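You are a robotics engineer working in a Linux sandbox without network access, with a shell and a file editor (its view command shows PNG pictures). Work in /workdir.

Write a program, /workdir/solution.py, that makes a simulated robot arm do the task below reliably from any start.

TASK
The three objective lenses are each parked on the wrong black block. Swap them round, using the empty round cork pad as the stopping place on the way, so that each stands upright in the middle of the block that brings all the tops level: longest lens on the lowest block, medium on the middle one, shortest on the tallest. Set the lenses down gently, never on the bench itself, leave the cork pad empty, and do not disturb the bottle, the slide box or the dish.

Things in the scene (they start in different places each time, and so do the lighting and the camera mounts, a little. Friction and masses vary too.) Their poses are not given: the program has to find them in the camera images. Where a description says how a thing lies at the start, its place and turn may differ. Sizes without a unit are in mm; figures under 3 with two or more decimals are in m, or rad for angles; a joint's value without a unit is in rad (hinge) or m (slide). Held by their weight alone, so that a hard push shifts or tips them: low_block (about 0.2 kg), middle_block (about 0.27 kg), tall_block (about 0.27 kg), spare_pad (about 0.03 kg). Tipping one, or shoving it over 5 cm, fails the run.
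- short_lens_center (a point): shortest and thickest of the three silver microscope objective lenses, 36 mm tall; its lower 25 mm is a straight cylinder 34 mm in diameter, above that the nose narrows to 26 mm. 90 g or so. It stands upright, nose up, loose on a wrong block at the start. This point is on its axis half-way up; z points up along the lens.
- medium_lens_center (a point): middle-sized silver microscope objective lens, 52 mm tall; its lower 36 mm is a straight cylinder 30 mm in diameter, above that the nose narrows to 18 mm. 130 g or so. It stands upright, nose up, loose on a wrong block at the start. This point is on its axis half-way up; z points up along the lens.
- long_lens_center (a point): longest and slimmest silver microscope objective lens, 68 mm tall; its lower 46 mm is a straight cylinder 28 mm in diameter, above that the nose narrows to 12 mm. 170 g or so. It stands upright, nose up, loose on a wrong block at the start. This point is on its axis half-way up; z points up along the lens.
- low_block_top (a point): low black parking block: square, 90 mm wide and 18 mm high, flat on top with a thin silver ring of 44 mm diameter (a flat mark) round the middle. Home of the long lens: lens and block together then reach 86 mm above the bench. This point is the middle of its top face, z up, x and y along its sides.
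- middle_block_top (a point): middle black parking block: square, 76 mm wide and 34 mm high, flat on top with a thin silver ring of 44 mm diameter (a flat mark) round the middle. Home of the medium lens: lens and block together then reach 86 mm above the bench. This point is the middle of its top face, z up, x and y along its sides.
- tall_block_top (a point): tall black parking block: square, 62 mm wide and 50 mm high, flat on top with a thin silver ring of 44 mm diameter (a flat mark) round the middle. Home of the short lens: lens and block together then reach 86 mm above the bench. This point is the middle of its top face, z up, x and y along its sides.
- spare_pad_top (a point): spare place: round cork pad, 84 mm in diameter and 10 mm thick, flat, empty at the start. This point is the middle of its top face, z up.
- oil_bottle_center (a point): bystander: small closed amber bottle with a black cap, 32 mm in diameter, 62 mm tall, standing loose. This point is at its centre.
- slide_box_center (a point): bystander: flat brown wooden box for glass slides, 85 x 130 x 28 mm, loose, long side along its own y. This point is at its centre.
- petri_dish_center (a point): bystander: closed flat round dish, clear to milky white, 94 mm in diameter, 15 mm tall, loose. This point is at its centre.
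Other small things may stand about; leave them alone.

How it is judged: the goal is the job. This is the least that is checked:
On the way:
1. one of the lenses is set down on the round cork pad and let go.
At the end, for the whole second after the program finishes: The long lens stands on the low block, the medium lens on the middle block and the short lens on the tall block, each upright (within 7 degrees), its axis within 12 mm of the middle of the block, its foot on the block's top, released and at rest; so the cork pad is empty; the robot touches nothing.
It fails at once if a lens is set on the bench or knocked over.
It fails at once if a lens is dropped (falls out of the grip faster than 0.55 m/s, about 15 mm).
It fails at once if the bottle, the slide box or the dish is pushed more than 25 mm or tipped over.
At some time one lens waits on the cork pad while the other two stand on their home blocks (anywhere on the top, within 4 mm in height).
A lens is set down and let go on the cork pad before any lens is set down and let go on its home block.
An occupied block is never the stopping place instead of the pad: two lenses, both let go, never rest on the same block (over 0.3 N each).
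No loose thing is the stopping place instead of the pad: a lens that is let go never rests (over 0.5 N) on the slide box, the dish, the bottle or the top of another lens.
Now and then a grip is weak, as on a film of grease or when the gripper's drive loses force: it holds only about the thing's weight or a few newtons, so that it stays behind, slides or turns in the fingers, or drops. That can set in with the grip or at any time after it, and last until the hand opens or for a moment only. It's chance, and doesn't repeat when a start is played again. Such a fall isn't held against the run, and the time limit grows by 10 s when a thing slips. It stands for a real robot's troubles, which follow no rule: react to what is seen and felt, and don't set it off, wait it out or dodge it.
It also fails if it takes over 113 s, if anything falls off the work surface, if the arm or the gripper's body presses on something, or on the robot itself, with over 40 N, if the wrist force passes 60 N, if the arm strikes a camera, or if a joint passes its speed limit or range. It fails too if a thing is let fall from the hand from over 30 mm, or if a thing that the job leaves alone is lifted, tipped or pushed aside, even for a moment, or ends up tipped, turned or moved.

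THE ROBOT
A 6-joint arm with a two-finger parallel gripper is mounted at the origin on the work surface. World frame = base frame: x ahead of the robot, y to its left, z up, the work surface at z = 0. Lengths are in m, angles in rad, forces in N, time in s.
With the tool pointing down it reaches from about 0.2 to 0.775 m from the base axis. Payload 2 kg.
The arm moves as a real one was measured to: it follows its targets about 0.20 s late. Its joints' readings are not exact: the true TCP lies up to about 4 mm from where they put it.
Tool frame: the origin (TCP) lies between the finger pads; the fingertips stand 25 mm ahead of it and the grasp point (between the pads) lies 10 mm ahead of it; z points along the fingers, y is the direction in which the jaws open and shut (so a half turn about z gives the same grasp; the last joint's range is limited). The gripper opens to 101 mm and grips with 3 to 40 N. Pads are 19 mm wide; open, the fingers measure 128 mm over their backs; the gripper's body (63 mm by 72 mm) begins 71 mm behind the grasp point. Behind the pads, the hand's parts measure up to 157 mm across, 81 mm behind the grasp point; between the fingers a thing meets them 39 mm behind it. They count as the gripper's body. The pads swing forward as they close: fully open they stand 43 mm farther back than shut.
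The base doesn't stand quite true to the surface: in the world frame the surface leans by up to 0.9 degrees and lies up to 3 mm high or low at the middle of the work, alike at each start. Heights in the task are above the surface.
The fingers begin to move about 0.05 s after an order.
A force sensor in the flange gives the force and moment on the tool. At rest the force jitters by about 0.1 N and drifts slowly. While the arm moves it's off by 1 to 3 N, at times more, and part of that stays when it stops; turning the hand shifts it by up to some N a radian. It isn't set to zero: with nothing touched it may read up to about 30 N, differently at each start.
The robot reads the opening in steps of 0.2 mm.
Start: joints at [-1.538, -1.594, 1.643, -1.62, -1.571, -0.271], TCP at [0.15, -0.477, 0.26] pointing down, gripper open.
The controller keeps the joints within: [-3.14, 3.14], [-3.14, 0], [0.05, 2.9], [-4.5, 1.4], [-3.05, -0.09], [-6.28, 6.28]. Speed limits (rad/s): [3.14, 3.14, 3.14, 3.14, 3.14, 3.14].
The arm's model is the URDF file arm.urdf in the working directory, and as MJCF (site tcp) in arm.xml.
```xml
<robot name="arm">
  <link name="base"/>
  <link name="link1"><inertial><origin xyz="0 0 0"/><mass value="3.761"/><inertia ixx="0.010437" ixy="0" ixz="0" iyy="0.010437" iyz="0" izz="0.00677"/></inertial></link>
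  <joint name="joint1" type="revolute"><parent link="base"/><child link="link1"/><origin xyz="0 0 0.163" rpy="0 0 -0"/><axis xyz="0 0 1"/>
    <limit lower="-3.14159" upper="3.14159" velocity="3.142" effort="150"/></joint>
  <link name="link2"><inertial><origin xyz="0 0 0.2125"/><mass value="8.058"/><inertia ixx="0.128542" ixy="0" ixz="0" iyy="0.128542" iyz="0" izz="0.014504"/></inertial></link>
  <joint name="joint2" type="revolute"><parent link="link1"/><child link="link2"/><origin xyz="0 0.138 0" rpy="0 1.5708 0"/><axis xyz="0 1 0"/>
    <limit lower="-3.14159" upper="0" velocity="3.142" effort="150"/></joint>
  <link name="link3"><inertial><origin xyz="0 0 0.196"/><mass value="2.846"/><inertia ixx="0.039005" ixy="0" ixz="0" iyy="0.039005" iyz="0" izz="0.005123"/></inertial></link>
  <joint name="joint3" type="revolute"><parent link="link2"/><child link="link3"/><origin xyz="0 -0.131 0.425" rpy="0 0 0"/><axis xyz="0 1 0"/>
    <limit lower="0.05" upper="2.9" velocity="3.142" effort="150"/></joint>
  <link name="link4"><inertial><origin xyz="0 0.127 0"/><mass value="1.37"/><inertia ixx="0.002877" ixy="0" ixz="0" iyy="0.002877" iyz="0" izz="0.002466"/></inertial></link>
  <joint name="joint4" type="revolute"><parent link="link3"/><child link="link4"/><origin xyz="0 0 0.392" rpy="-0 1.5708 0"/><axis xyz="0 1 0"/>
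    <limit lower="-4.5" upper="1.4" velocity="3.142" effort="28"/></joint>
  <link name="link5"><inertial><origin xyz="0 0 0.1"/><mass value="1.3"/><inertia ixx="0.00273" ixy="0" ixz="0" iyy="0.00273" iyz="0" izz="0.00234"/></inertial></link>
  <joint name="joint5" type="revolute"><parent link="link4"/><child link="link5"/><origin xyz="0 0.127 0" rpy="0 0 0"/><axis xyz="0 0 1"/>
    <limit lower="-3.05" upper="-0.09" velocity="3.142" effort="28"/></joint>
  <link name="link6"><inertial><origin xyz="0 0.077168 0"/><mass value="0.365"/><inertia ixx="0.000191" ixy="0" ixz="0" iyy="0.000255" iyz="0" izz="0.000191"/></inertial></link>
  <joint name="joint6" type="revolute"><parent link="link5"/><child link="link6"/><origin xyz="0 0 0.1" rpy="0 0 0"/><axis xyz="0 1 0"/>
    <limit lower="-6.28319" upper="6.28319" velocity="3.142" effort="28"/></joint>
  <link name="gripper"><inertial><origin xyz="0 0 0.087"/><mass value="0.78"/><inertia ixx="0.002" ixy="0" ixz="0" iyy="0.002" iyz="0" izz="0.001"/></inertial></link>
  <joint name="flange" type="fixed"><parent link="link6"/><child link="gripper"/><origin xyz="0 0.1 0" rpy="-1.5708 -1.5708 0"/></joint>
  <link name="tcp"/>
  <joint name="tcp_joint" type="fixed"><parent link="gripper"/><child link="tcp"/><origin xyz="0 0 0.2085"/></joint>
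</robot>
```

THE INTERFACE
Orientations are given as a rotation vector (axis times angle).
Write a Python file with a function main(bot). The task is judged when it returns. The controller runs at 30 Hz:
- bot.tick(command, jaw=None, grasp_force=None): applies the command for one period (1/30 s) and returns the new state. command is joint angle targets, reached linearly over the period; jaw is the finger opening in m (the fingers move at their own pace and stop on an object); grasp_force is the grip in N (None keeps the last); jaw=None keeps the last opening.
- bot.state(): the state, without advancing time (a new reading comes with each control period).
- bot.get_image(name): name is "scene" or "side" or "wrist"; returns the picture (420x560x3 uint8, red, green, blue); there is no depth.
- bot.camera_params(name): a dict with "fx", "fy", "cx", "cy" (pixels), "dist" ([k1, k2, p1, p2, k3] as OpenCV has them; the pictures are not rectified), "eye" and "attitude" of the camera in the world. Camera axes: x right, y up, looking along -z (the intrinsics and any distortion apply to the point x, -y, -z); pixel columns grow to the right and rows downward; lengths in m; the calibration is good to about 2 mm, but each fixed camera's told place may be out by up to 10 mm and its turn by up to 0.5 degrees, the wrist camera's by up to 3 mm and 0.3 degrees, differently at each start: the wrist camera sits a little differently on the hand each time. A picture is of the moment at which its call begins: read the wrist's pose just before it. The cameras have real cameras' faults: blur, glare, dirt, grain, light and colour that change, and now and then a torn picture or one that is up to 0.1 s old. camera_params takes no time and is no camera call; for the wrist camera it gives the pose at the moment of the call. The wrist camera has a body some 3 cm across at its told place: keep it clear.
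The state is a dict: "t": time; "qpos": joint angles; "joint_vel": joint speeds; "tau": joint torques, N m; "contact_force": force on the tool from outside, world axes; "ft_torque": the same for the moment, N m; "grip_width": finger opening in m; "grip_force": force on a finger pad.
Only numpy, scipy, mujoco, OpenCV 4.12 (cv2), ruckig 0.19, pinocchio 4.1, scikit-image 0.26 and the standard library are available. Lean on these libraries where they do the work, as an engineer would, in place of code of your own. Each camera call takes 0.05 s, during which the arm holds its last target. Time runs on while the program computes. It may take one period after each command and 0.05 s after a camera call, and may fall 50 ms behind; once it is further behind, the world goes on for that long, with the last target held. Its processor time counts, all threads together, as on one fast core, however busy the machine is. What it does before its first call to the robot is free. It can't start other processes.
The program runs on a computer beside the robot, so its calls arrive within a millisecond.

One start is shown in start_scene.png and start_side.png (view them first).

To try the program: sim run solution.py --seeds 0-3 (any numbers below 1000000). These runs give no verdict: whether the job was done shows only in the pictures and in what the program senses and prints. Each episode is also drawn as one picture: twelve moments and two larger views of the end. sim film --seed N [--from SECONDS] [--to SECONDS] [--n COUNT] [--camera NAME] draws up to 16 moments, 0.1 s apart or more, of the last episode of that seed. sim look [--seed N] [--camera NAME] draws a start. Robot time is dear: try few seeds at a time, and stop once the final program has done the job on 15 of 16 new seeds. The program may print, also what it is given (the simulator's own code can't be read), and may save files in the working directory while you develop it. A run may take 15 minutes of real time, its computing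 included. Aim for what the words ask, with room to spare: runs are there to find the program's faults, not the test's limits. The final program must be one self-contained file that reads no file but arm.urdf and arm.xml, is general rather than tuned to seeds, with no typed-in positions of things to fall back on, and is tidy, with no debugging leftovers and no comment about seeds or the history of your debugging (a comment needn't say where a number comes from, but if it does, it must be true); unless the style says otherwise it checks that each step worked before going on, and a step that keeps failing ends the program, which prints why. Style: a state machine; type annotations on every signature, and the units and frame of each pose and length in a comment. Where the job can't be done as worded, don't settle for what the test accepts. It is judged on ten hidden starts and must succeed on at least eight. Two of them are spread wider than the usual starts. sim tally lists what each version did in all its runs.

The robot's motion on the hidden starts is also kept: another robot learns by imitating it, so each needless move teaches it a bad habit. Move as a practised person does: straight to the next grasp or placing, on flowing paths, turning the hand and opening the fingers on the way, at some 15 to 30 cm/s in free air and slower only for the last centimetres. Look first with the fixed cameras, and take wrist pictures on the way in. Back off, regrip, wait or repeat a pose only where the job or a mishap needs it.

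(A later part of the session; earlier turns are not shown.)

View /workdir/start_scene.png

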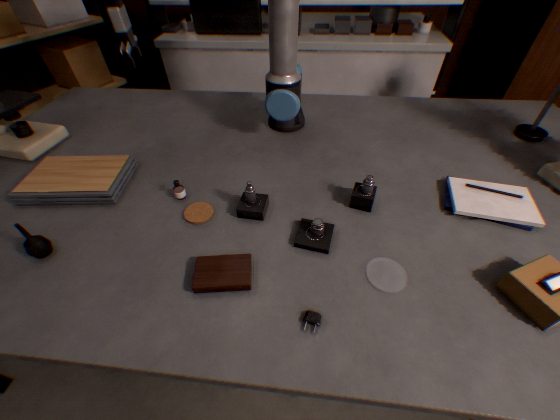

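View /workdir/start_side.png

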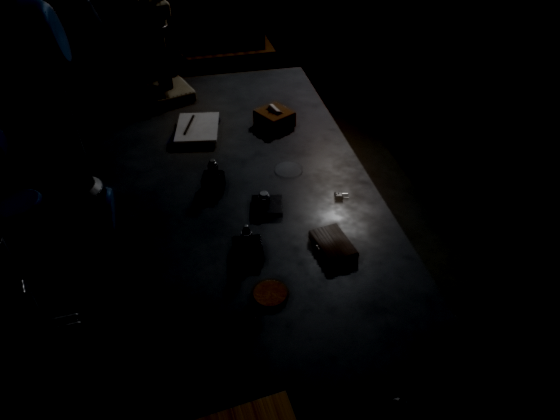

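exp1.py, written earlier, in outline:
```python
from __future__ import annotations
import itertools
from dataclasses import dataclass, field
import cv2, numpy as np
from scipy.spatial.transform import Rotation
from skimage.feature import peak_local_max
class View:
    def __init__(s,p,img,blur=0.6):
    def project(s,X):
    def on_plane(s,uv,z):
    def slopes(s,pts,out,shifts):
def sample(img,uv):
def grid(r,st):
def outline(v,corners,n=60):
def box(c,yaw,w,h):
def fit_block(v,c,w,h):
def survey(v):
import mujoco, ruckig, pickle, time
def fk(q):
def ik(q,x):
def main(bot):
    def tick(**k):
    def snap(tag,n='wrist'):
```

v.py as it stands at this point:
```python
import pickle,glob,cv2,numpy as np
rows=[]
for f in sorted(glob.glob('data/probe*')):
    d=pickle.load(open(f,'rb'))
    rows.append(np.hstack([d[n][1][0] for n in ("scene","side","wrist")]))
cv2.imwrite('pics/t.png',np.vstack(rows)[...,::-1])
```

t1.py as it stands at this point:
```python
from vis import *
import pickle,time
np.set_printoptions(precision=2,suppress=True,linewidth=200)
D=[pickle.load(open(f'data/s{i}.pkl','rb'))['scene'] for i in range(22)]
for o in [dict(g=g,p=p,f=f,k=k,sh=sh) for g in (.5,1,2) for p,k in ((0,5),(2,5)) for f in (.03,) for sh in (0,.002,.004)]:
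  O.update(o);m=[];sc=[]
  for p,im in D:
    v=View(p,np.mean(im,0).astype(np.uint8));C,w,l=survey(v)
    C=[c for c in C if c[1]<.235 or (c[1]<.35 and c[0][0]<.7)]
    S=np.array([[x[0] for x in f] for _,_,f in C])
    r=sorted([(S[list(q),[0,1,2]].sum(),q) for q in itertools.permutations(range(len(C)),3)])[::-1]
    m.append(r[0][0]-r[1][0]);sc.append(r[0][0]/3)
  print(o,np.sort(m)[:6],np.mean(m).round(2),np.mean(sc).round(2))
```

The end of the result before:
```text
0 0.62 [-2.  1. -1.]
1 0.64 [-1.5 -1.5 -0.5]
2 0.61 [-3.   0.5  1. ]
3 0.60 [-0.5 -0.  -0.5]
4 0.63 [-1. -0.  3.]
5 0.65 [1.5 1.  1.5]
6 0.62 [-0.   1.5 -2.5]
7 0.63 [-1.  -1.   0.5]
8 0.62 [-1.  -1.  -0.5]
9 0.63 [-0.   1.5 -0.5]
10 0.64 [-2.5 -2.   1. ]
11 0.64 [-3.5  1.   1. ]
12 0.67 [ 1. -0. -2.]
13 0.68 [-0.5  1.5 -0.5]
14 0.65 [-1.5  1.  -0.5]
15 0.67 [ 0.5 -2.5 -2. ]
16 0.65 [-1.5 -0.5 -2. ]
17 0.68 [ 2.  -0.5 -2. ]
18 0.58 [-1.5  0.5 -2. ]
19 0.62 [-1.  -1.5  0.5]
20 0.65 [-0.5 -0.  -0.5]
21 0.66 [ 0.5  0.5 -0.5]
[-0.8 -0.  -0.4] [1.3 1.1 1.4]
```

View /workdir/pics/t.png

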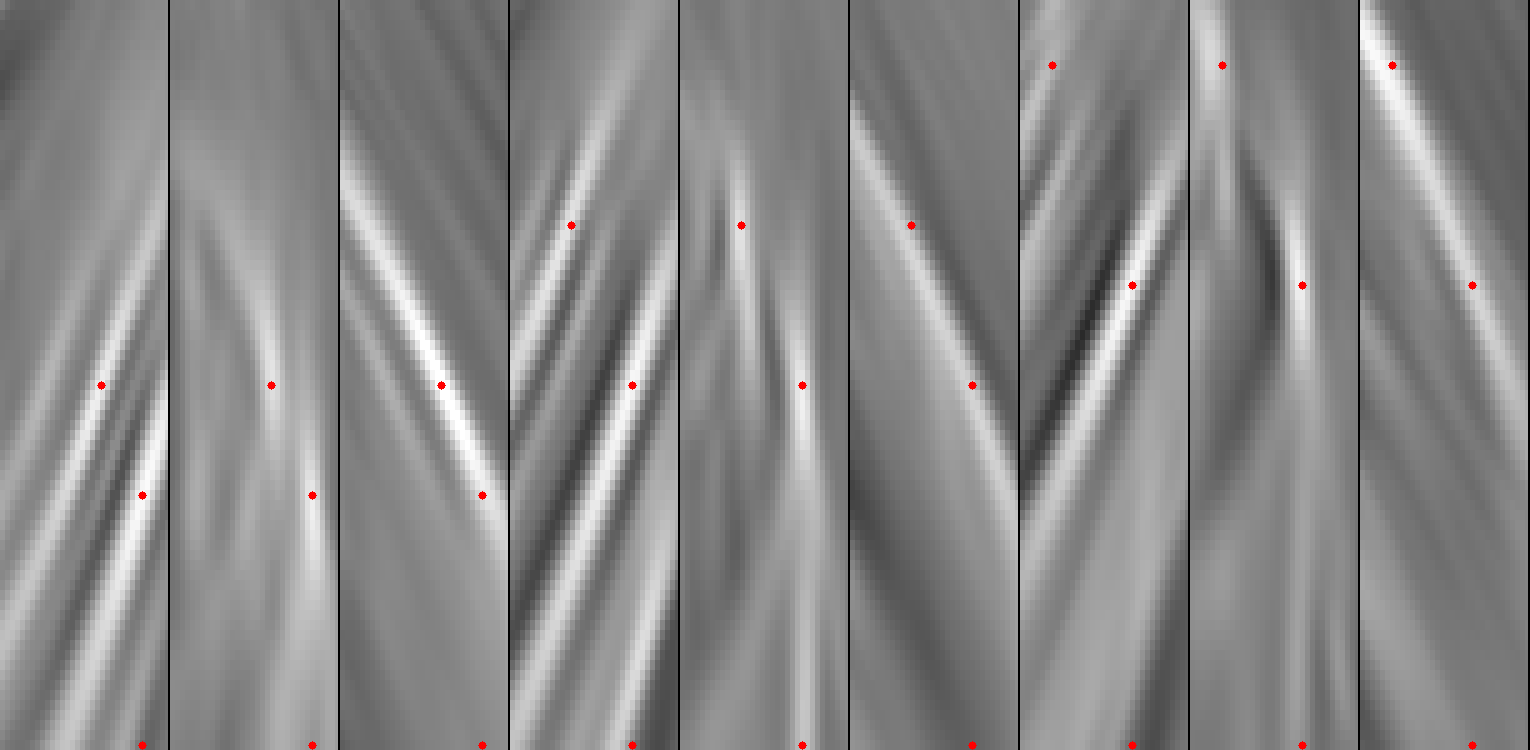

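```bash
cd /workdir; cat > solution.py <<'E'
"""Swap three objective lenses onto their home blocks by way of the cork pad.

Lengths are in m, angles in rad, forces in N and times in s. Points and directions are in the
world frame unless a comment says tool frame or pixels.
"""
from __future__ import annotations

import itertools
from collections import deque
from collections.abc import Callable, Iterator
from enum import Enum, auto
from functools import lru_cache
from typing import Any, NamedTuple

import cv2
import mujoco
import numpy as np
import ruckig
from scipy.spatial.transform import Rotation
from skimage.feature import peak_local_max

cv2.setNumThreads(1)
Array = np.ndarray
Edges = tuple[Array, Array]  # points on edges (m, world) and outward directions (world)

PERIOD = 1 / 30  # s
UP = np.array([0.0, 0.0, 1.0])  # world
FLAT = np.array([1.0, 1.0, 0.0])  # drops a world point onto the bench
OPEN_JAW = 0.062  # m between the pads
GRIP_FORCE = 20.0  # N
TIP_AHEAD = 0.022  # m along tool z, TCP to fingertips at a lens's width
RING_RADIUS = 0.022  # m, silver mark on the blocks
BOTTLE_HEIGHT = 0.062  # m above the bench, the tallest bystander
HEADROOM = 0.022  # m of height kept over what the hand or its load passes
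TRAVEL_SPEED, LIFT_SPEED, TOUCH_SPEED = 0.28, 0.20, 0.012  # m/s
MAX_TRIES = 4


class Failure(Exception):
    """A step cannot be done; the message says why."""


class LensKind(NamedTuple):
    name: str
    height: float  # m, foot to nose
    barrel: float  # m, foot to shoulder
    radius: float  # m, barrel
    nose: float  # m, radius at the top
    hold: float  # m, height of the TCP over the foot when gripping
    home: str


LENS_KINDS = (
    LensKind("short", 0.036, 0.025, 0.017, 0.013, 0.028, "tall"),
    LensKind("medium", 0.052, 0.036, 0.015, 0.009, 0.032, "middle"),
    LensKind("long", 0.068, 0.046, 0.014, 0.006, 0.044, "low"),
)
BLOCK_SIZES = {"low": (0.090, 0.018), "middle": (0.076, 0.034), "tall": (0.062, 0.050)}  # m
PAD_SIZE = (0.084, 0.010)  # m, diameter and thickness


class Stand:
    """A block or the pad."""

    def __init__(self, name: str, base: Array, yaw: float = 0.0) -> None:
        self.name = name
        self.width, self.height = BLOCK_SIZES.get(name, PAD_SIZE)  # m
        self.top = base + self.height * UP  # m, world: middle of the top face
        self.yaw = yaw  # rad about world z
        self.measured = False  # whether the wrist camera has fixed its place


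class Lens:
    def __init__(self, kind: LensKind, stand: Stand, foot: Array) -> None:
        self.kind = kind
        self.stand: Stand | None = stand
        self.foot = foot  # m, world: middle of the foot
        self.axis = UP  # world, foot to nose


class Fit(NamedTuple):
    score: float
    point: Array  # m, world
    angle: float = 0.0  # rad


class Hold(NamedTuple):
    """How a lens sits in the hand."""

    foot: Array  # m, tool frame
    tilt: float  # rad about tool y, from nose at the palm towards tool +x

    @property
    def axis(self) -> Array:
        """Foot to nose, tool frame."""
        return np.array([np.sin(self.tilt), 0.0, -np.cos(self.tilt)])


# ---------------------------------------------------------------------------- geometry


def unit(vectors: Array) -> Array:
    return vectors / (np.linalg.norm(vectors, axis=-1, keepdims=True) + 1e-12)


def flat_distance(a: Array, b: Array) -> float:
    """Horizontal distance (m) of two world points."""
    return float(np.hypot(a[0] - b[0], a[1] - b[1]))


def segment_distance(points: Array, a: Array, b: Array) -> Array:
    """Distance of points from the segment a-b, in the arguments' unit."""
    share = np.clip((points - a) @ (b - a) / ((b - a) @ (b - a) + 1e-12), 0, 1)
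    return np.linalg.norm(points - a - share[..., None] * (b - a), axis=-1)


def heading(yaw: float) -> Array:
    """Horizontal world direction at a yaw (rad)."""
    return np.array([np.cos(yaw), np.sin(yaw), 0.0])


def steps(reach: float, step: float) -> Array:
    count = round(reach / step)
    return np.arange(-count, count + 1) * step


def grid(reach: float, step: float, depth: float = 0.0) -> Array:
    """Shifts (m) of up to reach along x and y, and up to depth along z."""
    side = steps(reach, step)
    return np.stack(np.meshgrid(side, side, steps(depth, step)), -1).reshape(-1, 3)


def circle(centre: Array, radius: float, axis: Array = UP, count: int = 32) -> Edges:
    """Circle of a radius (m) round a world point (m) and axis."""
    first = unit(np.cross(axis, UP if abs(axis[2]) < 0.9 else heading(0.0)))
    angles = np.arange(count)[:, None] * 2 * np.pi / count
    outward = np.cos(angles) * first + np.sin(angles) * np.cross(axis, first)
    return centre + radius * outward, outward


def block_corners(top: Array, yaw: float, width: float, height: float) -> Array:
    """World corners (m) of a block, given the middle of its top (m, world) and its size (m)."""
    angles = yaw + np.pi / 4 + np.arange(8) * np.pi / 2
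    reach = width / np.sqrt(2)
    return top + np.c_[reach * np.cos(angles), reach * np.sin(angles), np.repeat([0, -height], 4)]


def tool_rotation(yaw: float, pitch: float) -> Array:
    """Tool axes in the world: yaw (rad) heads tool x, pitch (rad) leans the hand that way."""
    return Rotation.from_euler("ZYX", [yaw, pitch, np.pi]).as_matrix()


# ---------------------------------------------------------------------------- vision


@lru_cache
def rectifier(intrinsics: tuple[float, ...], dist: tuple[float, ...],
              size: tuple[int, int]) -> tuple[Array, Array]:
    matrix = np.reshape(intrinsics, (3, 3))
    return cv2.initUndistortRectifyMap(matrix, np.array(dist), None, matrix, size, cv2.CV_16SC2)


def edge_field(tone: Array) -> Array:
    """Image gradient, scaled so that any clear edge has a strength near 1."""
    tone = cv2.GaussianBlur(tone, (0, 0), 0.7)
    gx, gy = cv2.Sobel(tone, -1, 1, 0, scale=1 / 8), cv2.Sobel(tone, -1, 0, 1, scale=1 / 8)
    strongest = cv2.dilate(cv2.magnitude(gx, gy), np.ones((5, 5), np.uint8)) + 0.03
    return cv2.merge([gx / strongest, gy / strongest])


class View:
    """A rectified picture and the camera pose it was taken from."""

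    def __init__(self, params: dict[str, Any], image: Array) -> None:
        matrix = np.array([[params["fx"], 0, params["cx"]], [0, params["fy"], params["cy"]], [0, 0, 1]])
        maps = rectifier(tuple(matrix.flat), tuple(params["dist"]), image.shape[1::-1])
        self.rgb = cv2.remap(image, *maps, cv2.INTER_LINEAR, borderMode=cv2.BORDER_REPLICATE)
        self.eye = np.array(params["eye"])  # m, world
        self.axes = Rotation.from_rotvec(params["attitude"]).as_matrix() * [1, -1, -1]  # right, down, ahead
        self.focal = params["fx"]  # pixels
        self.to_pixels = self.axes @ matrix.T
        gray = cv2.cvtColor(self.rgb, cv2.COLOR_RGB2GRAY).astype(np.float32) + 2
        self.edges = edge_field(2 * np.sqrt(gray / np.median(gray[::8, ::8])))

    def project(self, points: Array) -> Array:
        """World points (m) to pixels."""
        rays = (points - self.eye) @ self.to_pixels
        return rays[..., :2] / rays[..., 2:]

    def unproject(self, pixels: Array, z: float) -> Array:
        """Pixels to world points (m) at world height z (m)."""
        rays = np.c_[pixels, np.ones(len(pixels))] @ np.linalg.inv(self.to_pixels)
        return self.eye + rays * (z - self.eye[2]) / rays[:, 2:]

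    def sample(self, image: Array, points: Array, shifts: Array) -> Array:
        """Image values at world points (m; columns) moved by world shifts (m; rows)."""
        rays = ((points - self.eye) @ self.to_pixels).T.astype(np.float32)
        moves = (shifts @ self.to_pixels).T.astype(np.float32)
        u, v, depth = (ray + move[:, None] for ray, move in zip(rays, moves))
        return cv2.remap(image, u / depth, v / depth, cv2.INTER_LINEAR)

    def slopes(self, edges: Edges, shifts: Array, field: Array | None = None) -> Array:
        """Outward brightening (-1 to 1) at each edge point, for each world shift (m)."""
        points, outward = edges
        normals = unit(self.project(points + 1e-4 * outward) - self.project(points)).astype(np.float32)
        gradient = self.sample(self.edges if field is None else field, points, shifts)
        return gradient[..., 0] * normals[:, 0] + gradient[..., 1] * normals[:, 1]

    def outline(self, corners: Array, count: int = 60) -> Edges:
        """Evenly spaced points on the silhouette of a convex body with these world corners (m)."""
        pixels = self.project(corners)
        hull = cv2.convexHull(pixels.astype(np.float32), returnPoints=False)[:, 0]
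        hull = np.append(hull, hull[0])
        sides = np.diff(pixels[hull], axis=0)
        run = np.append(0, np.cumsum(np.linalg.norm(sides, axis=1)))
        stops = (np.arange(count) + 0.5) * run[-1] / count
        points = np.stack([np.interp(stops, run, corners[hull, i]) for i in range(3)], 1)
        along = unit(sides)[np.searchsorted(run, stops) - 1]
        return points, along[:, 1:] * self.axes[:, 0] - along[:, :1] * self.axes[:, 1]

    def contrast(self) -> tuple[Array, Array]:
        """Lightness and warmth (red over blue) as log ratios to the surrounding bench."""
        rgb = cv2.GaussianBlur(self.rgb, (0, 0), 1.0)
        bench = cv2.resize(cv2.medianBlur(rgb[::4, ::4].copy(), 25), rgb.shape[1::-1])
        ratio = np.log((rgb + np.float32(8)) / (bench + np.float32(8)))
        return cv2.cvtColor(ratio, cv2.COLOR_RGB2GRAY), ratio[..., 0] - ratio[..., 2]


def best_shift(scores: Array, origin: Array, shifts: Array, angle: float = 0.0) -> Fit:
    index = int(scores.argmax())
    return Fit(float(scores[index]), origin + shifts[index], angle)


def best_of(fits: list[Fit]) -> Fit:
    return max(fits, key=lambda fit: fit.score)


def spots(view: View, mask: Array, size: float, z: float) -> Array:
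    """Reachable world points (m) at height z (m) where a mask has blobs of a size (pixels)."""
    density = cv2.GaussianBlur(mask.astype(np.float32), (0, 0), size)
    points = view.unproject(peak_local_max(density, min_distance=8, threshold_abs=0.4)[:, ::-1], z)
    radius = np.hypot(points[:, 0], points[:, 1])
    return points[(points[:, 0] > 0.1) & (radius > 0.2) & (radius < 0.82)]


def fit_block_afar(view: View, spot: Array, width: float, height: float) -> Fit:
    """Top middle (m, world) and yaw of a block of a size (m) whose dark outline is near a spot."""
    fit = Fit(0.0, spot * FLAT + height * UP)
    lens_pixels = view.project(np.array([fit.point, fit.point + 0.06 * UP]))
    lens_reach = 0.02 * view.focal / np.linalg.norm(fit.point - view.eye)  # pixels
    blur = 0.002  # m that blur takes off a dark body's width
    for turns, shifts in ((steps(0.7, 0.175), grid(0.021, 0.003)), (steps(0.1, 0.05), grid(0.003, 0.001))):
        fits = []
        for yaw in fit.angle + turns:
            points, outward = view.outline(block_corners(fit.point, yaw, width - blur, height - blur / 2))
            seen = segment_distance(view.project(points), *lens_pixels) > lens_reach
            scores = view.slopes((points[seen], outward[seen]), shifts).mean(1)
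            fits.append(best_shift(scores, fit.point, shifts, yaw))
        fit = best_of(fits)
    return fit


def fit_block(view: View, block: Stand) -> Fit:
    """Top middle (m, world) and yaw of a block from its outline and ring in a wrist picture."""
    fit = Fit(0.0, block.top, block.yaw)
    ray = (block.top - view.eye) / (block.top - view.eye)[2]  # line of sight per m of height
    stages = ((steps(0.07, 0.07), grid(0.027, 0.0015), steps(0.0, 1.0)),
              (steps(0.035, 0.035), grid(0.002, 0.001), steps(0.012, 0.003)),
              (steps(0.015, 0.015), grid(0.0008, 0.0004), steps(0.003, 0.00075)))
    for turns, slides, rises in stages:
        shifts = (slides + rises[:, None, None] * ray).reshape(-1, 3)
        inner, outer = (view.slopes(circle(fit.point, RING_RADIUS + side), shifts).mean(1)
                        for side in (-0.0012, 0.0012))
        fits = []
        for yaw in fit.angle + turns:
            rim = view.slopes(view.outline(block_corners(fit.point, yaw, block.width, block.height)), shifts)
            scores = np.maximum(rim, -0.6 * rim).mean(1) + (inner - outer) / 2  # glare can invert the rim
            fits.append(best_shift(scores, fit.point, shifts, yaw))
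        fit = best_of(fits)
    return fit


def fit_pad(view: View, top: Array) -> Fit:
    """Top middle (m, world) of the pad from its warm-coloured rim, near a guess (m, world)."""
    red, _, blue = cv2.split(cv2.blur(view.rgb, (3, 3)).astype(np.float32) + 8)
    field = edge_field(np.log(blue / red))
    fit = Fit(0.0, top)
    for shifts in (grid(0.03, 0.002), grid(0.002, 0.0005)):
        scores = view.slopes(circle(fit.point, PAD_SIZE[0] / 2, count=48), shifts, field).mean(1)
        fit = best_shift(scores, fit.point, shifts)
    return fit


def find_bottle(view: View, light: Array, warm: Array) -> Array:
    """World foot (m) of the likeliest black cap over an amber shoulder over a pale label."""
    places = grid(0.44, 0.005) + [0.5, 0.0, 0.0]
    places = places[np.abs(np.linalg.norm(places, axis=1) - 0.5) < 0.28]
    front = 0.014 * unit((view.eye - places) * FLAT)
    cap, shoulder, label = (view.sample(image, z * UP[None], places + share * front)[:, 0]
                            for image, z, share in ((light, 0.056, 0), (warm, 0.037, 0.7), (light, 0.017, 1)))
    return places[np.argmax(np.minimum(np.minimum(-cap, shoulder), label + 0.2))]


def lens_scores(view: View, kind: LensKind, foot: Array, axis: Array, shifts: Array) -> Array:
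    """Match of a lens's bright nose and shoulder rims, for each world shift (m) of its foot."""
    shoulder, outward = circle(foot + kind.barrel * axis, kind.radius, axis, 42)
    across = unit(np.cross(axis, view.eye - foot))
    seen = outward @ np.cross(across, axis) > -0.5
    nose = circle(foot + kind.height * axis, kind.nose - 0.0004, axis, 22)
    line = foot + np.linspace(0.3, 0.9, 4)[:, None] * kind.barrel * axis
    sides = np.repeat([across, -across], len(line), axis=0)
    points = np.vstack([shoulder[seen], nose[0], np.vstack([line, line]) + kind.radius * sides])
    slopes = view.slopes((points, np.vstack([outward[seen], nose[1], sides])), shifts)
    return np.maximum(-slopes, 0.4 * slopes).mean(1)


def fit_standing(view: View, kind: LensKind, foot: Array, reach: float) -> Fit:
    """World foot (m) of an upright lens within reach (m) of a guess at the same height."""
    fit = Fit(0.0, foot)
    for shifts in (grid(reach, 0.0012), grid(0.0012, 0.0004)):
        fit = best_shift(lens_scores(view, kind, fit.point, UP, shifts), fit.point, shifts)
    return fit


def survey(view: View) -> tuple[dict[str, Stand], list[Lens], Array] | None:
    """The stands, the lenses and the bottle's foot (m, world) in the scene picture."""
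    light, warm = view.contrast()
    dark = cv2.morphologyEx((light < -0.25).astype(np.uint8), cv2.MORPH_CLOSE, np.ones((5, 5), np.uint8))
    candidates = []
    for spot in spots(view, dark, 7.0, 0.02):
        brown = max(0.0, float(view.sample(warm, spot[None], grid(0.02, 0.005)).mean()) - 0.2)
        fits = {name: fit_block_afar(view, spot, *size) for name, size in BLOCK_SIZES.items()}
        fits = {name: fit._replace(score=fit.score - brown) for name, fit in fits.items()}
        if max(fit.score for fit in fits.values()) > 0.35:
            candidates.append(fits)
    feet = {(i, name, kind): fit_standing(view, kind, fit.point, 0.016)
            for i, fits in enumerate(candidates) for name, fit in fits.items()
            for kind in LENS_KINDS if kind.home != name}
    layouts = [list(zip(chosen, BLOCK_SIZES, kinds))
               for chosen in itertools.permutations(range(len(candidates)), 3)
               for kinds in itertools.permutations(LENS_KINDS)]
    layouts = [layout for layout in layouts if all(key in feet for key in layout) and all(
        flat_distance(candidates[i][a].point, candidates[j][b].point) > 0.06
        for (i, a, _), (j, b, _) in itertools.combinations(layout, 2))]
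    pads = [fit_pad(view, spot) for spot in spots(view, (warm > 0.25) & (light > -0.25), 6.0, PAD_SIZE[1])]
    if not layouts or not pads or best_of(pads).score < 0.35:
        return None
    layout = max(layouts, key=lambda keys: sum(
        candidates[i][name].score + feet[i, name, kind].score for i, name, kind in keys))
    stands = {name: Stand(name, candidates[i][name].point * FLAT, candidates[i][name].angle)
              for i, name, _ in layout}
    stands["pad"] = Stand("pad", best_of(pads).point * FLAT)
    lenses = [Lens(kind, stands[name], feet[i, name, kind].point) for i, name, kind in layout]
    return stands, lenses, find_bottle(view, light, warm)


# ---------------------------------------------------------------------------- motion


class Glide:
    """Jerk-limited motion of a few coordinates that can be re-aimed while under way."""

    def __init__(self, position: Array, acceleration: float, jerk: float) -> None:
        self.size = len(position)
        self.acceleration, self.jerk = acceleration, jerk
        self.solver = ruckig.Ruckig(self.size)
        self.reset(position)

    def reset(self, position: Array) -> None:
        self.rest = np.array(position, float)
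        self.path: ruckig.Trajectory | None = None
        self.clock = 0.0  # s along the path

    def at(self, ahead: float = 0.0) -> Array:
        """Rows of position, velocity and acceleration, some time (s) from now."""
        if self.path is None:
            return np.vstack([self.rest, np.zeros((2, self.size))])
        return np.array(self.path.at_time(self.clock + ahead))

    @property
    def time_left(self) -> float:
        return max(0.0, self.path.duration - self.clock) if self.path else 0.0

    def plan(self, goal: Array | list[float] | None, speed: float, end_speed: float = 0.0,
             duration: float = 0.0) -> ruckig.Trajectory:
        """Path from the present motion to a goal, or to a halt if there is none."""
        request = ruckig.InputParameter(self.size)
        request.current_position, request.current_velocity, request.current_acceleration = self.at().round(9)
        request.max_velocity = [speed] * self.size
        request.max_acceleration = [self.acceleration] * self.size
        request.max_jerk = [self.jerk] * self.size
        request.target_velocity = [end_speed] * self.size
        request.synchronization = ruckig.Synchronization.Phase
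        request.minimum_duration = duration or None
        if goal is None:
            request.control_interface = ruckig.ControlInterface.Velocity
        else:
            request.target_position = goal
        path = ruckig.Trajectory(self.size)
        self.solver.calculate(request, path)
        return path

    def follow(self, path: ruckig.Trajectory) -> None:
        self.path, self.clock = path, 0.0


class Route:
    """An up-over-down move of the TCP, whose end may be revised on the way. All in m, world."""

    def __init__(self, goal: Array, turn: tuple[float, float], leave: float, cruise: float,
                 hover: float, end_speed: float = 0.0) -> None:
        self.goal = goal
        self.turn = turn  # rad, yaw and pitch at the goal
        self.leave = leave  # height up to which the TCP rises straight
        self.cruise = max(cruise, leave, hover)  # height of the crossing
        self.hover = hover  # height from which the TCP sinks straight
        self.end_speed = end_speed  # m/s at which it keeps sinking past the goal
        self.cleared = False  # whether it may go below the hover height


class Arm:
    def __init__(self, bot: Any, model: mujoco.MjModel) -> None:
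        self.bot, self.model, self.data = bot, model, mujoco.MjData(model)
        self.state = bot.state()
        self.command = np.array(self.state["qpos"], float)  # rad
        self.tcp, self.axes = self.forward(self.command)  # measured TCP (m) and tool axes, world
        self.flat = Glide(self.tcp[:2], 0.8, 6.0)  # world x and y, m
        self.height = Glide(self.tcp[2:], 0.8, 6.0)  # world z, m
        self.turn = Glide(np.array([np.arctan2(self.axes[1, 0], self.axes[0, 0]), 0.0]), 3.0, 20.0)  # yaw, pitch
        self.jaw = self.width  # m, ordered opening
        self.mount_error = np.zeros(3)  # m, tool frame: told minus true place of the wrist camera
        self.lifts = deque([self.state["contact_force"][2]], maxlen=15)  # N, latest forces along world z

    @property
    def width(self) -> float:
        """Finger opening, m."""
        return float(self.state["grip_width"])

    @property
    def push(self) -> float:
        """Sudden rise (N) of the upward force on the tool."""
        return float(self.lifts[-1] - np.median(self.lifts))

    def forward(self, joints: Array) -> tuple[Array, Array]:
        """World TCP (m) and tool axes for joint angles (rad)."""
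        self.data.qpos[:] = joints
        mujoco.mj_kinematics(self.model, self.data)
        site = self.data.site("tcp")
        return site.xpos.copy(), site.xmat.reshape(3, 3).copy()

    def inverse(self, joints: Array, tcp: Array, axes: Array) -> Array:
        """Joint angles (rad), near the given ones, for a world TCP (m) and tool axes."""
        jacobian = np.zeros((6, 6))
        for _ in range(4):
            now, now_axes = self.forward(joints)
            mujoco.mj_comPos(self.model, self.data)
            mujoco.mj_jacSite(self.model, self.data, jacobian[:3], jacobian[3:], self.model.site("tcp").id)
            error = np.append(tcp - now, Rotation.from_matrix(axes @ now_axes.T).as_rotvec())
            joints = joints + np.linalg.solve(jacobian.T @ jacobian + 1e-4 * np.eye(6), jacobian.T @ error)
            joints = np.clip(joints, *self.model.jnt_range.T)
        return joints

    def tick(self) -> None:
        for glide in (self.flat, self.height, self.turn):
            glide.clock += PERIOD
        tcp = np.append(self.flat.at()[0], self.height.at()[0])
        step = self.inverse(self.command, tcp, tool_rotation(*self.turn.at()[0])) - self.command
        self.command = self.command + step / max(1.0, np.abs(step).max() / (2.5 * PERIOD))  # under 2.5 rad/s
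        self.sense(self.bot.tick(self.command, jaw=self.jaw, grasp_force=GRIP_FORCE))
        self.lifts.append(self.state["contact_force"][2])

    def sense(self, state: dict[str, Any]) -> None:
        self.state = state
        self.tcp, self.axes = self.forward(state["qpos"])

    def wait(self, done: Callable[[], bool], limit: float) -> bool:
        """Let the motion run until a condition holds, for at most limit (s)."""
        for _ in range(round(limit / PERIOD)):
            if done():
                return True
            self.tick()
        return done()

    def brake(self) -> None:
        for glide in (self.flat, self.height, self.turn):
            glide.follow(glide.plan(None, 2.0))

    def near(self, goal: Array, tolerance: float) -> bool:
        """Whether the TCP is within a tolerance (m) of a world point (m)."""
        return bool(np.linalg.norm(self.tcp - goal) < tolerance)

    def travel(self, route: Route) -> Iterator[None]:
        """Run a route with rounded corners, yielding after each period until the caller stops."""
        straight, close = 0.15, 0.34  # s in which a crossing covers its first or last 3 and 30 mm
        safe = route.cruise - HEADROOM / 2  # m, world height
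        if flat_distance(self.flat.at()[0], route.goal) < 0.02:
            safe = route.cruise = max(route.leave, route.hover)
        rising = self.height.at()[0, 0] < route.cruise
        if rising:
            self.height.follow(self.height.plan([route.cruise], LIFT_SPEED))
        while (self.height.at(straight)[0, 0] < route.leave - 1e-3 or self.height.at(close)[0, 0] < safe - 1e-3):
            self.tick()
            yield
        speed = TRAVEL_SPEED * max(0.7, np.abs(unit(route.goal[:2] - self.flat.at()[0])).max())
        aim = route.goal.copy()
        self.turn.follow(self.turn.plan(list(route.turn), 1.5))
        self.flat.follow(self.flat.plan(aim[:2], speed, duration=self.turn.time_left))
        self.turn.follow(self.turn.plan(list(route.turn), 1.5, duration=0.9 * self.flat.time_left))
        if not rising:
            self.height.follow(self.height.plan([route.cruise], LIFT_SPEED, duration=0.9 * self.flat.time_left))
        level = np.inf  # m, world height being sunk to
        while True:
            if flat_distance(aim, route.goal) > 3e-4:
                aim = route.goal.copy()
                self.flat.follow(self.flat.plan(aim[:2], speed))
            for z, end_speed in [(route.goal[2], -route.end_speed)] * route.cleared + [(route.hover, 0.0)]:
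                if z == level:
                    break
                path, left = self.height.plan([z], LIFT_SPEED, end_speed), self.flat.time_left
                if all(left <= lead or path.at_time(left - lead)[0][0] > floor - 1e-3
                       for lead, floor in ((close, safe), (straight, route.hover))):
                    self.height.follow(path)
                    level = z
                    break
            self.tick()
            yield

    def look(self, camera: str, count: int = 1) -> View:
        """A picture, or the median of several."""
        self.sense(self.bot.state())
        params = dict(self.bot.camera_params(camera))
        if camera == "wrist":
            params["eye"] = params["eye"] - self.axes @ self.mount_error
        images = [self.bot.get_image(camera) for _ in range(count)]
        return View(params, images[0] if count == 1 else np.sort(images, axis=0)[count // 2])

    def calibrate_camera(self) -> None:
        """Find the wrist camera's mounting error from where it sees the fully open fingers."""
        front, inner, back, tip = 0.009, self.width / 2, self.width / 2 + 0.0135, -0.018  # m, tool frame
        lines = [line for s in (-1, 1) for line in (
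            ([front, s * (inner + 0.001), tip], [front, s * (inner + 0.009), tip], [0, 0, 1]),
            ([front, s * back, tip - 0.003], [front, s * back, tip - 0.022], [0, s, 0]))]
        points = np.vstack([np.linspace(a, b, 10) for a, b, _ in lines])
        outward = np.repeat([normal for _, _, normal in lines], 10, axis=0)
        shifts = grid(0.0045, 0.0005, 0.0035)
        slopes = self.look("wrist").slopes((self.tcp + points @ self.axes.T, outward @ self.axes.T),
                                           shifts @ self.axes.T)
        fit = best_shift(slopes.mean(1), np.zeros(3), shifts)
        if fit.score > 0.4:
            self.mount_error = fit.point


# ---------------------------------------------------------------------------- the job


class State(Enum):
    SURVEY = auto()
    CHOOSE = auto()
    APPROACH = auto()
    GRIP = auto()
    CARRY = auto()
    RELEASE = auto()
    WITHDRAW = auto()
    DONE = auto()


class Job:
    """The state machine: each state's method returns the next state."""

    stands: dict[str, Stand]
    lenses: list[Lens]
    bottle: Array  # m, world: its foot
    lens: Lens  # the one being moved
    target: Stand  # where it is going
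    hold: Hold

    def __init__(self, arm: Arm) -> None:
        self.arm = arm
        self.leave = 0.0  # m, world height of the TCP at which the fingers are clear of the last lens
        self.setbacks: dict[str, int] = {}

    def run(self) -> None:
        state = State.SURVEY
        while state is not State.DONE:
            state = getattr(self, state.name.lower())()

    def say(self, text: str) -> None:
        print(f"{self.arm.state['t']:5.1f} s  {text}")

    def retry(self, state: State, reason: str) -> State:
        self.setbacks[reason] = self.setbacks.get(reason, 0) + 1
        if self.setbacks[reason] >= MAX_TRIES:
            raise Failure(f"{reason} ({MAX_TRIES} times)")
        self.say(reason)
        return state

    def obstacles(self) -> Array:
        """World tops (m) of the tall things other than the lens being moved."""
        tops = [lens.foot + lens.kind.height * UP for lens in self.lenses if lens is not self.lens]
        return np.array(tops + [self.bottle + BOTTLE_HEIGHT * UP])

    def skyline(self, goal: Array) -> float:
        """World height (m) that clears everything on the straight way to a world point (m)."""
        tops = self.obstacles()
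        passed = segment_distance(tops[:, :2], self.arm.tcp[:2], goal[:2]) < 0.075
        return float(tops[passed, 2].max(initial=BOTTLE_HEIGHT)) + HEADROOM

    def free_yaw(self, point: Array) -> float:
        """Hand yaw (rad) at a world point (m): camera outward, fingers away from neighbours."""
        outward = np.arctan2(point[1], point[0])

        def cost(turn: float) -> float:
            span = 0.055 * heading(outward + turn + np.pi / 2)  # m, world: TCP to a finger's knuckle
            room = segment_distance(self.obstacles()[:, :2], (point - span)[:2], (point + span)[:2]).min()
            return abs(turn) + 100 * max(0.0, 0.06 - room)

        return float(outward + min(steps(1.2, 0.1), key=cost))

    def sight_stand(self, view: View, stand: Stand) -> bool:
        """Update a stand from a wrist picture; true if that bears out the place known before."""
        fit = fit_pad(view, stand.top) if stand.name == "pad" else fit_block(view, stand)
        if fit.score < (0.25 if stand.name == "pad" else 0.55):
            return False
        shift = fit.point - stand.top  # m, world
        agrees = stand.measured and np.hypot(*shift[:2]) < 0.002 and abs(shift[2]) < 0.004
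        if agrees:
            shift[2] /= 2
        stand.top, stand.yaw, stand.measured = stand.top + shift, fit.angle, True
        return bool(agrees)

    def sight_hold(self, view: View) -> tuple[float, Hold]:
        """Score and pose of the held lens, which may have slid or turned between the pads."""
        arm, kind, hold = self.arm, self.lens.kind, self.hold
        pivot = np.array([0.0, 0.0, 0.01])  # m, tool frame: middle of the pads
        fits = []
        for turn in steps(0.6, 0.1):
            axis = Hold(hold.foot, hold.tilt + turn).axis
            foot = pivot + Rotation.from_rotvec([0, -turn, 0]).apply(hold.foot - pivot)
            slides = np.arange(-0.003, 0.03, 0.001)
            shifts = (grid(0.001, 0.001) - slides[:, None, None] * axis).reshape(-1, 3)
            scores = lens_scores(view, kind, arm.tcp + arm.axes @ foot, arm.axes @ axis, shifts @ arm.axes.T)
            fits.append(best_shift(scores - 0.15 * abs(turn), foot, shifts, hold.tilt + turn))
        fit = best_of(fits)
        return fit.score, Hold(fit.point, fit.angle)

    def survey(self) -> State:
        found = survey(self.arm.look("scene", 3))
        if found is None:
            return self.retry(State.SURVEY, "the scene camera does not show three blocks and the pad")
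        self.stands, self.lenses, self.bottle = found
        self.arm.calibrate_camera()
        self.say(", ".join(f"{lens.kind.name} lens on {lens.stand.name}" for lens in self.lenses))
        return State.CHOOSE

    def tour_length(self, first: Lens) -> float:
        """Horizontal way (m) of the whole swap if this lens is the one to wait on the pad."""
        second = next(lens for lens in self.lenses if lens.kind.home == first.stand.name)
        a, b, c, pad = first.stand.top, second.stand.top, self.stands[first.kind.home].top, self.stands["pad"].top
        return sum(flat_distance(*leg) for leg in itertools.pairwise([self.arm.tcp, a, pad, b, a, c, b, pad, c]))

    def choose(self) -> State:
        astray = [lens for lens in self.lenses if lens.stand.name != lens.kind.home]
        if not astray:
            return State.WITHDRAW
        taken = {lens.stand.name for lens in self.lenses}
        ready = [lens for lens in astray if lens.kind.home not in taken]
        self.lens = ready[0] if ready else min(astray, key=self.tour_length)
        self.target = self.stands[self.lens.kind.home if ready else "pad"]
        return State.APPROACH

    def approach(self) -> State:
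        arm, lens, kind = self.arm, self.lens, self.lens.kind
        arm.jaw = OPEN_JAW
        route = Route(lens.foot + kind.hold * UP, (self.free_yaw(lens.foot), 0.0), self.leave,
                      max(self.skyline(lens.foot), lens.foot[2] + kind.height + HEADROOM) + TIP_AHEAD,
                      lens.foot[2] + kind.height + TIP_AHEAD + 0.004)
        pictures = 0
        for tick, _ in enumerate(arm.travel(route)):
            if route.cleared:
                if arm.near(route.goal, 0.004):
                    return State.GRIP
            elif tick % 5 == 0 and flat_distance(arm.tcp, route.goal) < 0.09:
                pictures += 1
                if pictures > 12:
                    raise Failure("lens not seen")
                view = arm.look("wrist")
                sure = self.sight_stand(view, lens.stand)
                fit = fit_standing(view, kind, lens.stand.top, lens.stand.width / 2 - 0.008)
                if fit.score > 0.35:
                    route.cleared = sure and flat_distance(fit.point, lens.foot) < 0.003
                    lens.foot = fit.point
                    route.goal = lens.foot + kind.hold * UP

    def grip(self) -> State:
        arm, lens = self.arm, self.lens
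        arm.jaw = 0.0
        arm.wait(lambda: arm.state["grip_force"] > GRIP_FORCE / 2 and arm.width < 2 * lens.kind.radius + 0.002, 1.0)
        self.hold = Hold((lens.foot - arm.tcp) @ arm.axes * [1, 0, 1], 0.0)
        self.leave = lens.foot[2] + lens.kind.height + TIP_AHEAD
        self.sight_hold(arm.look("wrist"))
        return State.CARRY

    def carry(self) -> State:
        arm, target, kind = self.arm, self.target, self.lens.kind
        turn = (self.free_yaw(target.top), -self.hold.tilt)
        axes = tool_rotation(*turn)
        hang = -(axes @ self.hold.foot)[2]
        route = Route(target.top + 0.004 * UP - axes @ self.hold.foot, turn, self.leave,
                      self.skyline(target.top) + hang, target.top[2] + hang + 0.02, TOUCH_SPEED)
        pictures = 0
        for tick, _ in enumerate(arm.travel(route)):
            if arm.width < 2 * kind.radius - 0.003:
                arm.brake()
                for _ in range(4):
                    arm.look("wrist"); arm.wait(lambda: False, 0.3)
                arm.look("scene"); arm.look("side")
                raise Failure("lost")
            gap = (arm.tcp + arm.axes @ self.hold.foot - target.top)[2]
            if tick == 12:
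                self.sight_hold(arm.look("wrist"))
            if route.cleared:
                if arm.push > (3.0 if gap < 0.006 else 6.0):
                    return State.RELEASE
                if gap < -0.008:
                    self.say("no touch")
                    return State.RELEASE
            elif tick % 5 == 0 and flat_distance(arm.tcp, route.goal) < 0.09:
                pictures += 1
                view = arm.look("wrist")
                self.sight_hold(view)
                route.cleared = self.sight_stand(view, target) or pictures > 3
                route.goal = target.top + 0.004 * UP - axes @ self.hold.foot

    def release(self) -> State:
        arm, lens = self.arm, self.lens
        arm.height.reset(arm.tcp[2:])
        lens.foot, lens.stand = arm.tcp + arm.axes @ self.hold.foot, self.target
        self.say(f"gap {1e3 * (lens.foot[2] - self.target.top[2]):.1f}")
        self.target.top[2] = lens.foot[2]
        arm.jaw = OPEN_JAW
        arm.wait(lambda: arm.width > 2 * lens.kind.radius + 0.012, 1.0)
        fit = fit_standing(arm.look("wrist"), lens.kind, lens.foot, 0.015)
        lens.foot = fit.point
        self.leave = lens.foot[2] + lens.kind.height + TIP_AHEAD
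        self.say(f"{lens.kind.name} lens stands on {self.target.name}, "
                 f"{1e3 * flat_distance(lens.foot, self.target.top):.1f} mm from the middle")
        return State.CHOOSE

    def withdraw(self) -> State:
        arm = self.arm
        arm.height.follow(arm.height.plan([self.leave + HEADROOM], LIFT_SPEED))
        arm.wait(lambda: arm.tcp[2] > self.leave + HEADROOM - 0.003, 2.0)
        arm.look("wrist"); arm.look("scene")
        return State.DONE


def main(bot: Any) -> None:
    model = mujoco.MjModel.from_xml_path("arm.xml")
    job = Job(Arm(bot, model))
    try:
        job.run()
    except Failure as failure:
        job.say(f"giving up: {failure}")
E
cat > rec_tail.py <<'E'

# ---- development recorder
import pickle as _pk, time as _tm, os as _os
_LOG=[];_NOW=[0.]
def _wrap(f,name):
    def g(*a,**k):
        r=f(*a,**k)
        tag=[getattr(x,'name') for x in a if hasattr(x,'name')]
        _LOG.append(('call',_NOW[0],name,tag,_plain(r)));return r
    return g
def _plain(r):
    if isinstance(r,(tuple,list)):return [_plain(x) for x in r]
    if isinstance(r,np.ndarray):return (r*1e3).round(1).tolist() if r.size<13 else r.shape
    if isinstance(r,(float,np.floating)):return round(float(r),2)
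    return str(r)
for _n in('fit_block','fit_pad','fit_standing','fit_lying'):
    if _n in globals():globals()[_n]=_wrap(globals()[_n],_n)
for _n in [s.name.lower() for s in State]+['sight_hold']:
    if hasattr(Job,_n):setattr(Job,_n,_wrap(getattr(Job,_n),_n))
class _Rec:
    def __init__(s,b):s.b=b
    def state(s):return s.b.state()
    def camera_params(s,n):return s.b.camera_params(n)
    def tick(s,q,jaw=None,grasp_force=None):
        jaw,grasp_force=_fault(s,jaw,grasp_force)
        r=s.b.tick(q,jaw=jaw,grasp_force=grasp_force);_NOW[0]=r['t'];_LOG.append(('tick',r['t'],np.array(q),jaw,r));return r
    def get_image(s,n):
        st=s.b.state();p=s.b.camera_params(n);im=s.b.get_image(n);_LOG.append(('img',st['t'],n,p,im,st));return im
def _fault(s,j,f):return j,f
_main=main
def main(bot):
    try:_main(_Rec(bot))
    finally:_pk.dump(_LOG,open('data/run_SEED.pkl','wb'))
E
cat > go.sh <<'E'
#!/bin/bash
# usage: go.sh seeds...
for s in "$@"; do cat solution.py rec_tail.py $EXTRA | sed 's/run_SEED/run_last/' > dev.py; sim run dev.py --seeds $s | grep -v -e '^1 run' -e 'printed:'; mv data/run_last.pkl data/r$s$TAG.pkl; done
E
cat > show.py <<'E'
import pickle,sys,numpy as np,cv2
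from exp1 import fk
np.set_printoptions(precision=1,suppress=True,linewidth=200)
L=pickle.load(open(f'data/r{sys.argv[1]}.pkl','rb'));mode=sys.argv[2];a,b=(map(float,sys.argv[3:5]) if len(sys.argv)>3 else (.01,999))
ims=[]
for e in L:
    if not a<=e[1]<=b:continue
    if e[0]=='call' and 'c' in mode:print('%.2f'%e[1],*e[2:])
    if e[0]=='tick' and 't' in mode:s=e[4];print('%.2f'%e[1],fk(e[2])[0]*1e3,fk(s['qpos'])[0]*1e3,s['contact_force'],e[3],'%.1f %.1f'%(s['grip_width']*1e3,s['grip_force']))
    if e[0]=='img':
        im=e[4][...,::-1].copy()
        if 'z' in mode: im=np.clip(im[100:340,80:400]*(130/np.median(im)),0,255).astype(np.uint8)
        cv2.putText(im,'%.2f'%e[1],(5,20),0,.6,(0,255,255),2);ims.append(im)
if 'i' in mode:
    n=6 if 'z' in mode else 3
    ims+=[ims[0]*0]*(-len(ims)%n);cv2.imwrite('pics/t.png',np.vstack([np.hstack(ims[i:i+n]) for i in range(0,len(ims),n)]))
E
chmod +x go.sh; cat > t6.py <<'E'
from solution import *
import pickle,time
for i in range(22):
    p,im=pickle.load(open(f'data/s{i}.pkl','rb'))['scene'];t=time.time();v=View(p,im[0]);r=survey(v)
    print(i,'%.2f'%(time.time()-t),[(l.kind.name,l.stand.name,l.stand.top[:2].round(2).tolist()) for l in r[1]],r[0]['pad'].top[:2].round(3),round(fit_pad(v,r[0]['pad'].top).score,2),r[2][:2].round(3))
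E
python t6.py; ./go.sh 0; python show.py 0 ciz
```

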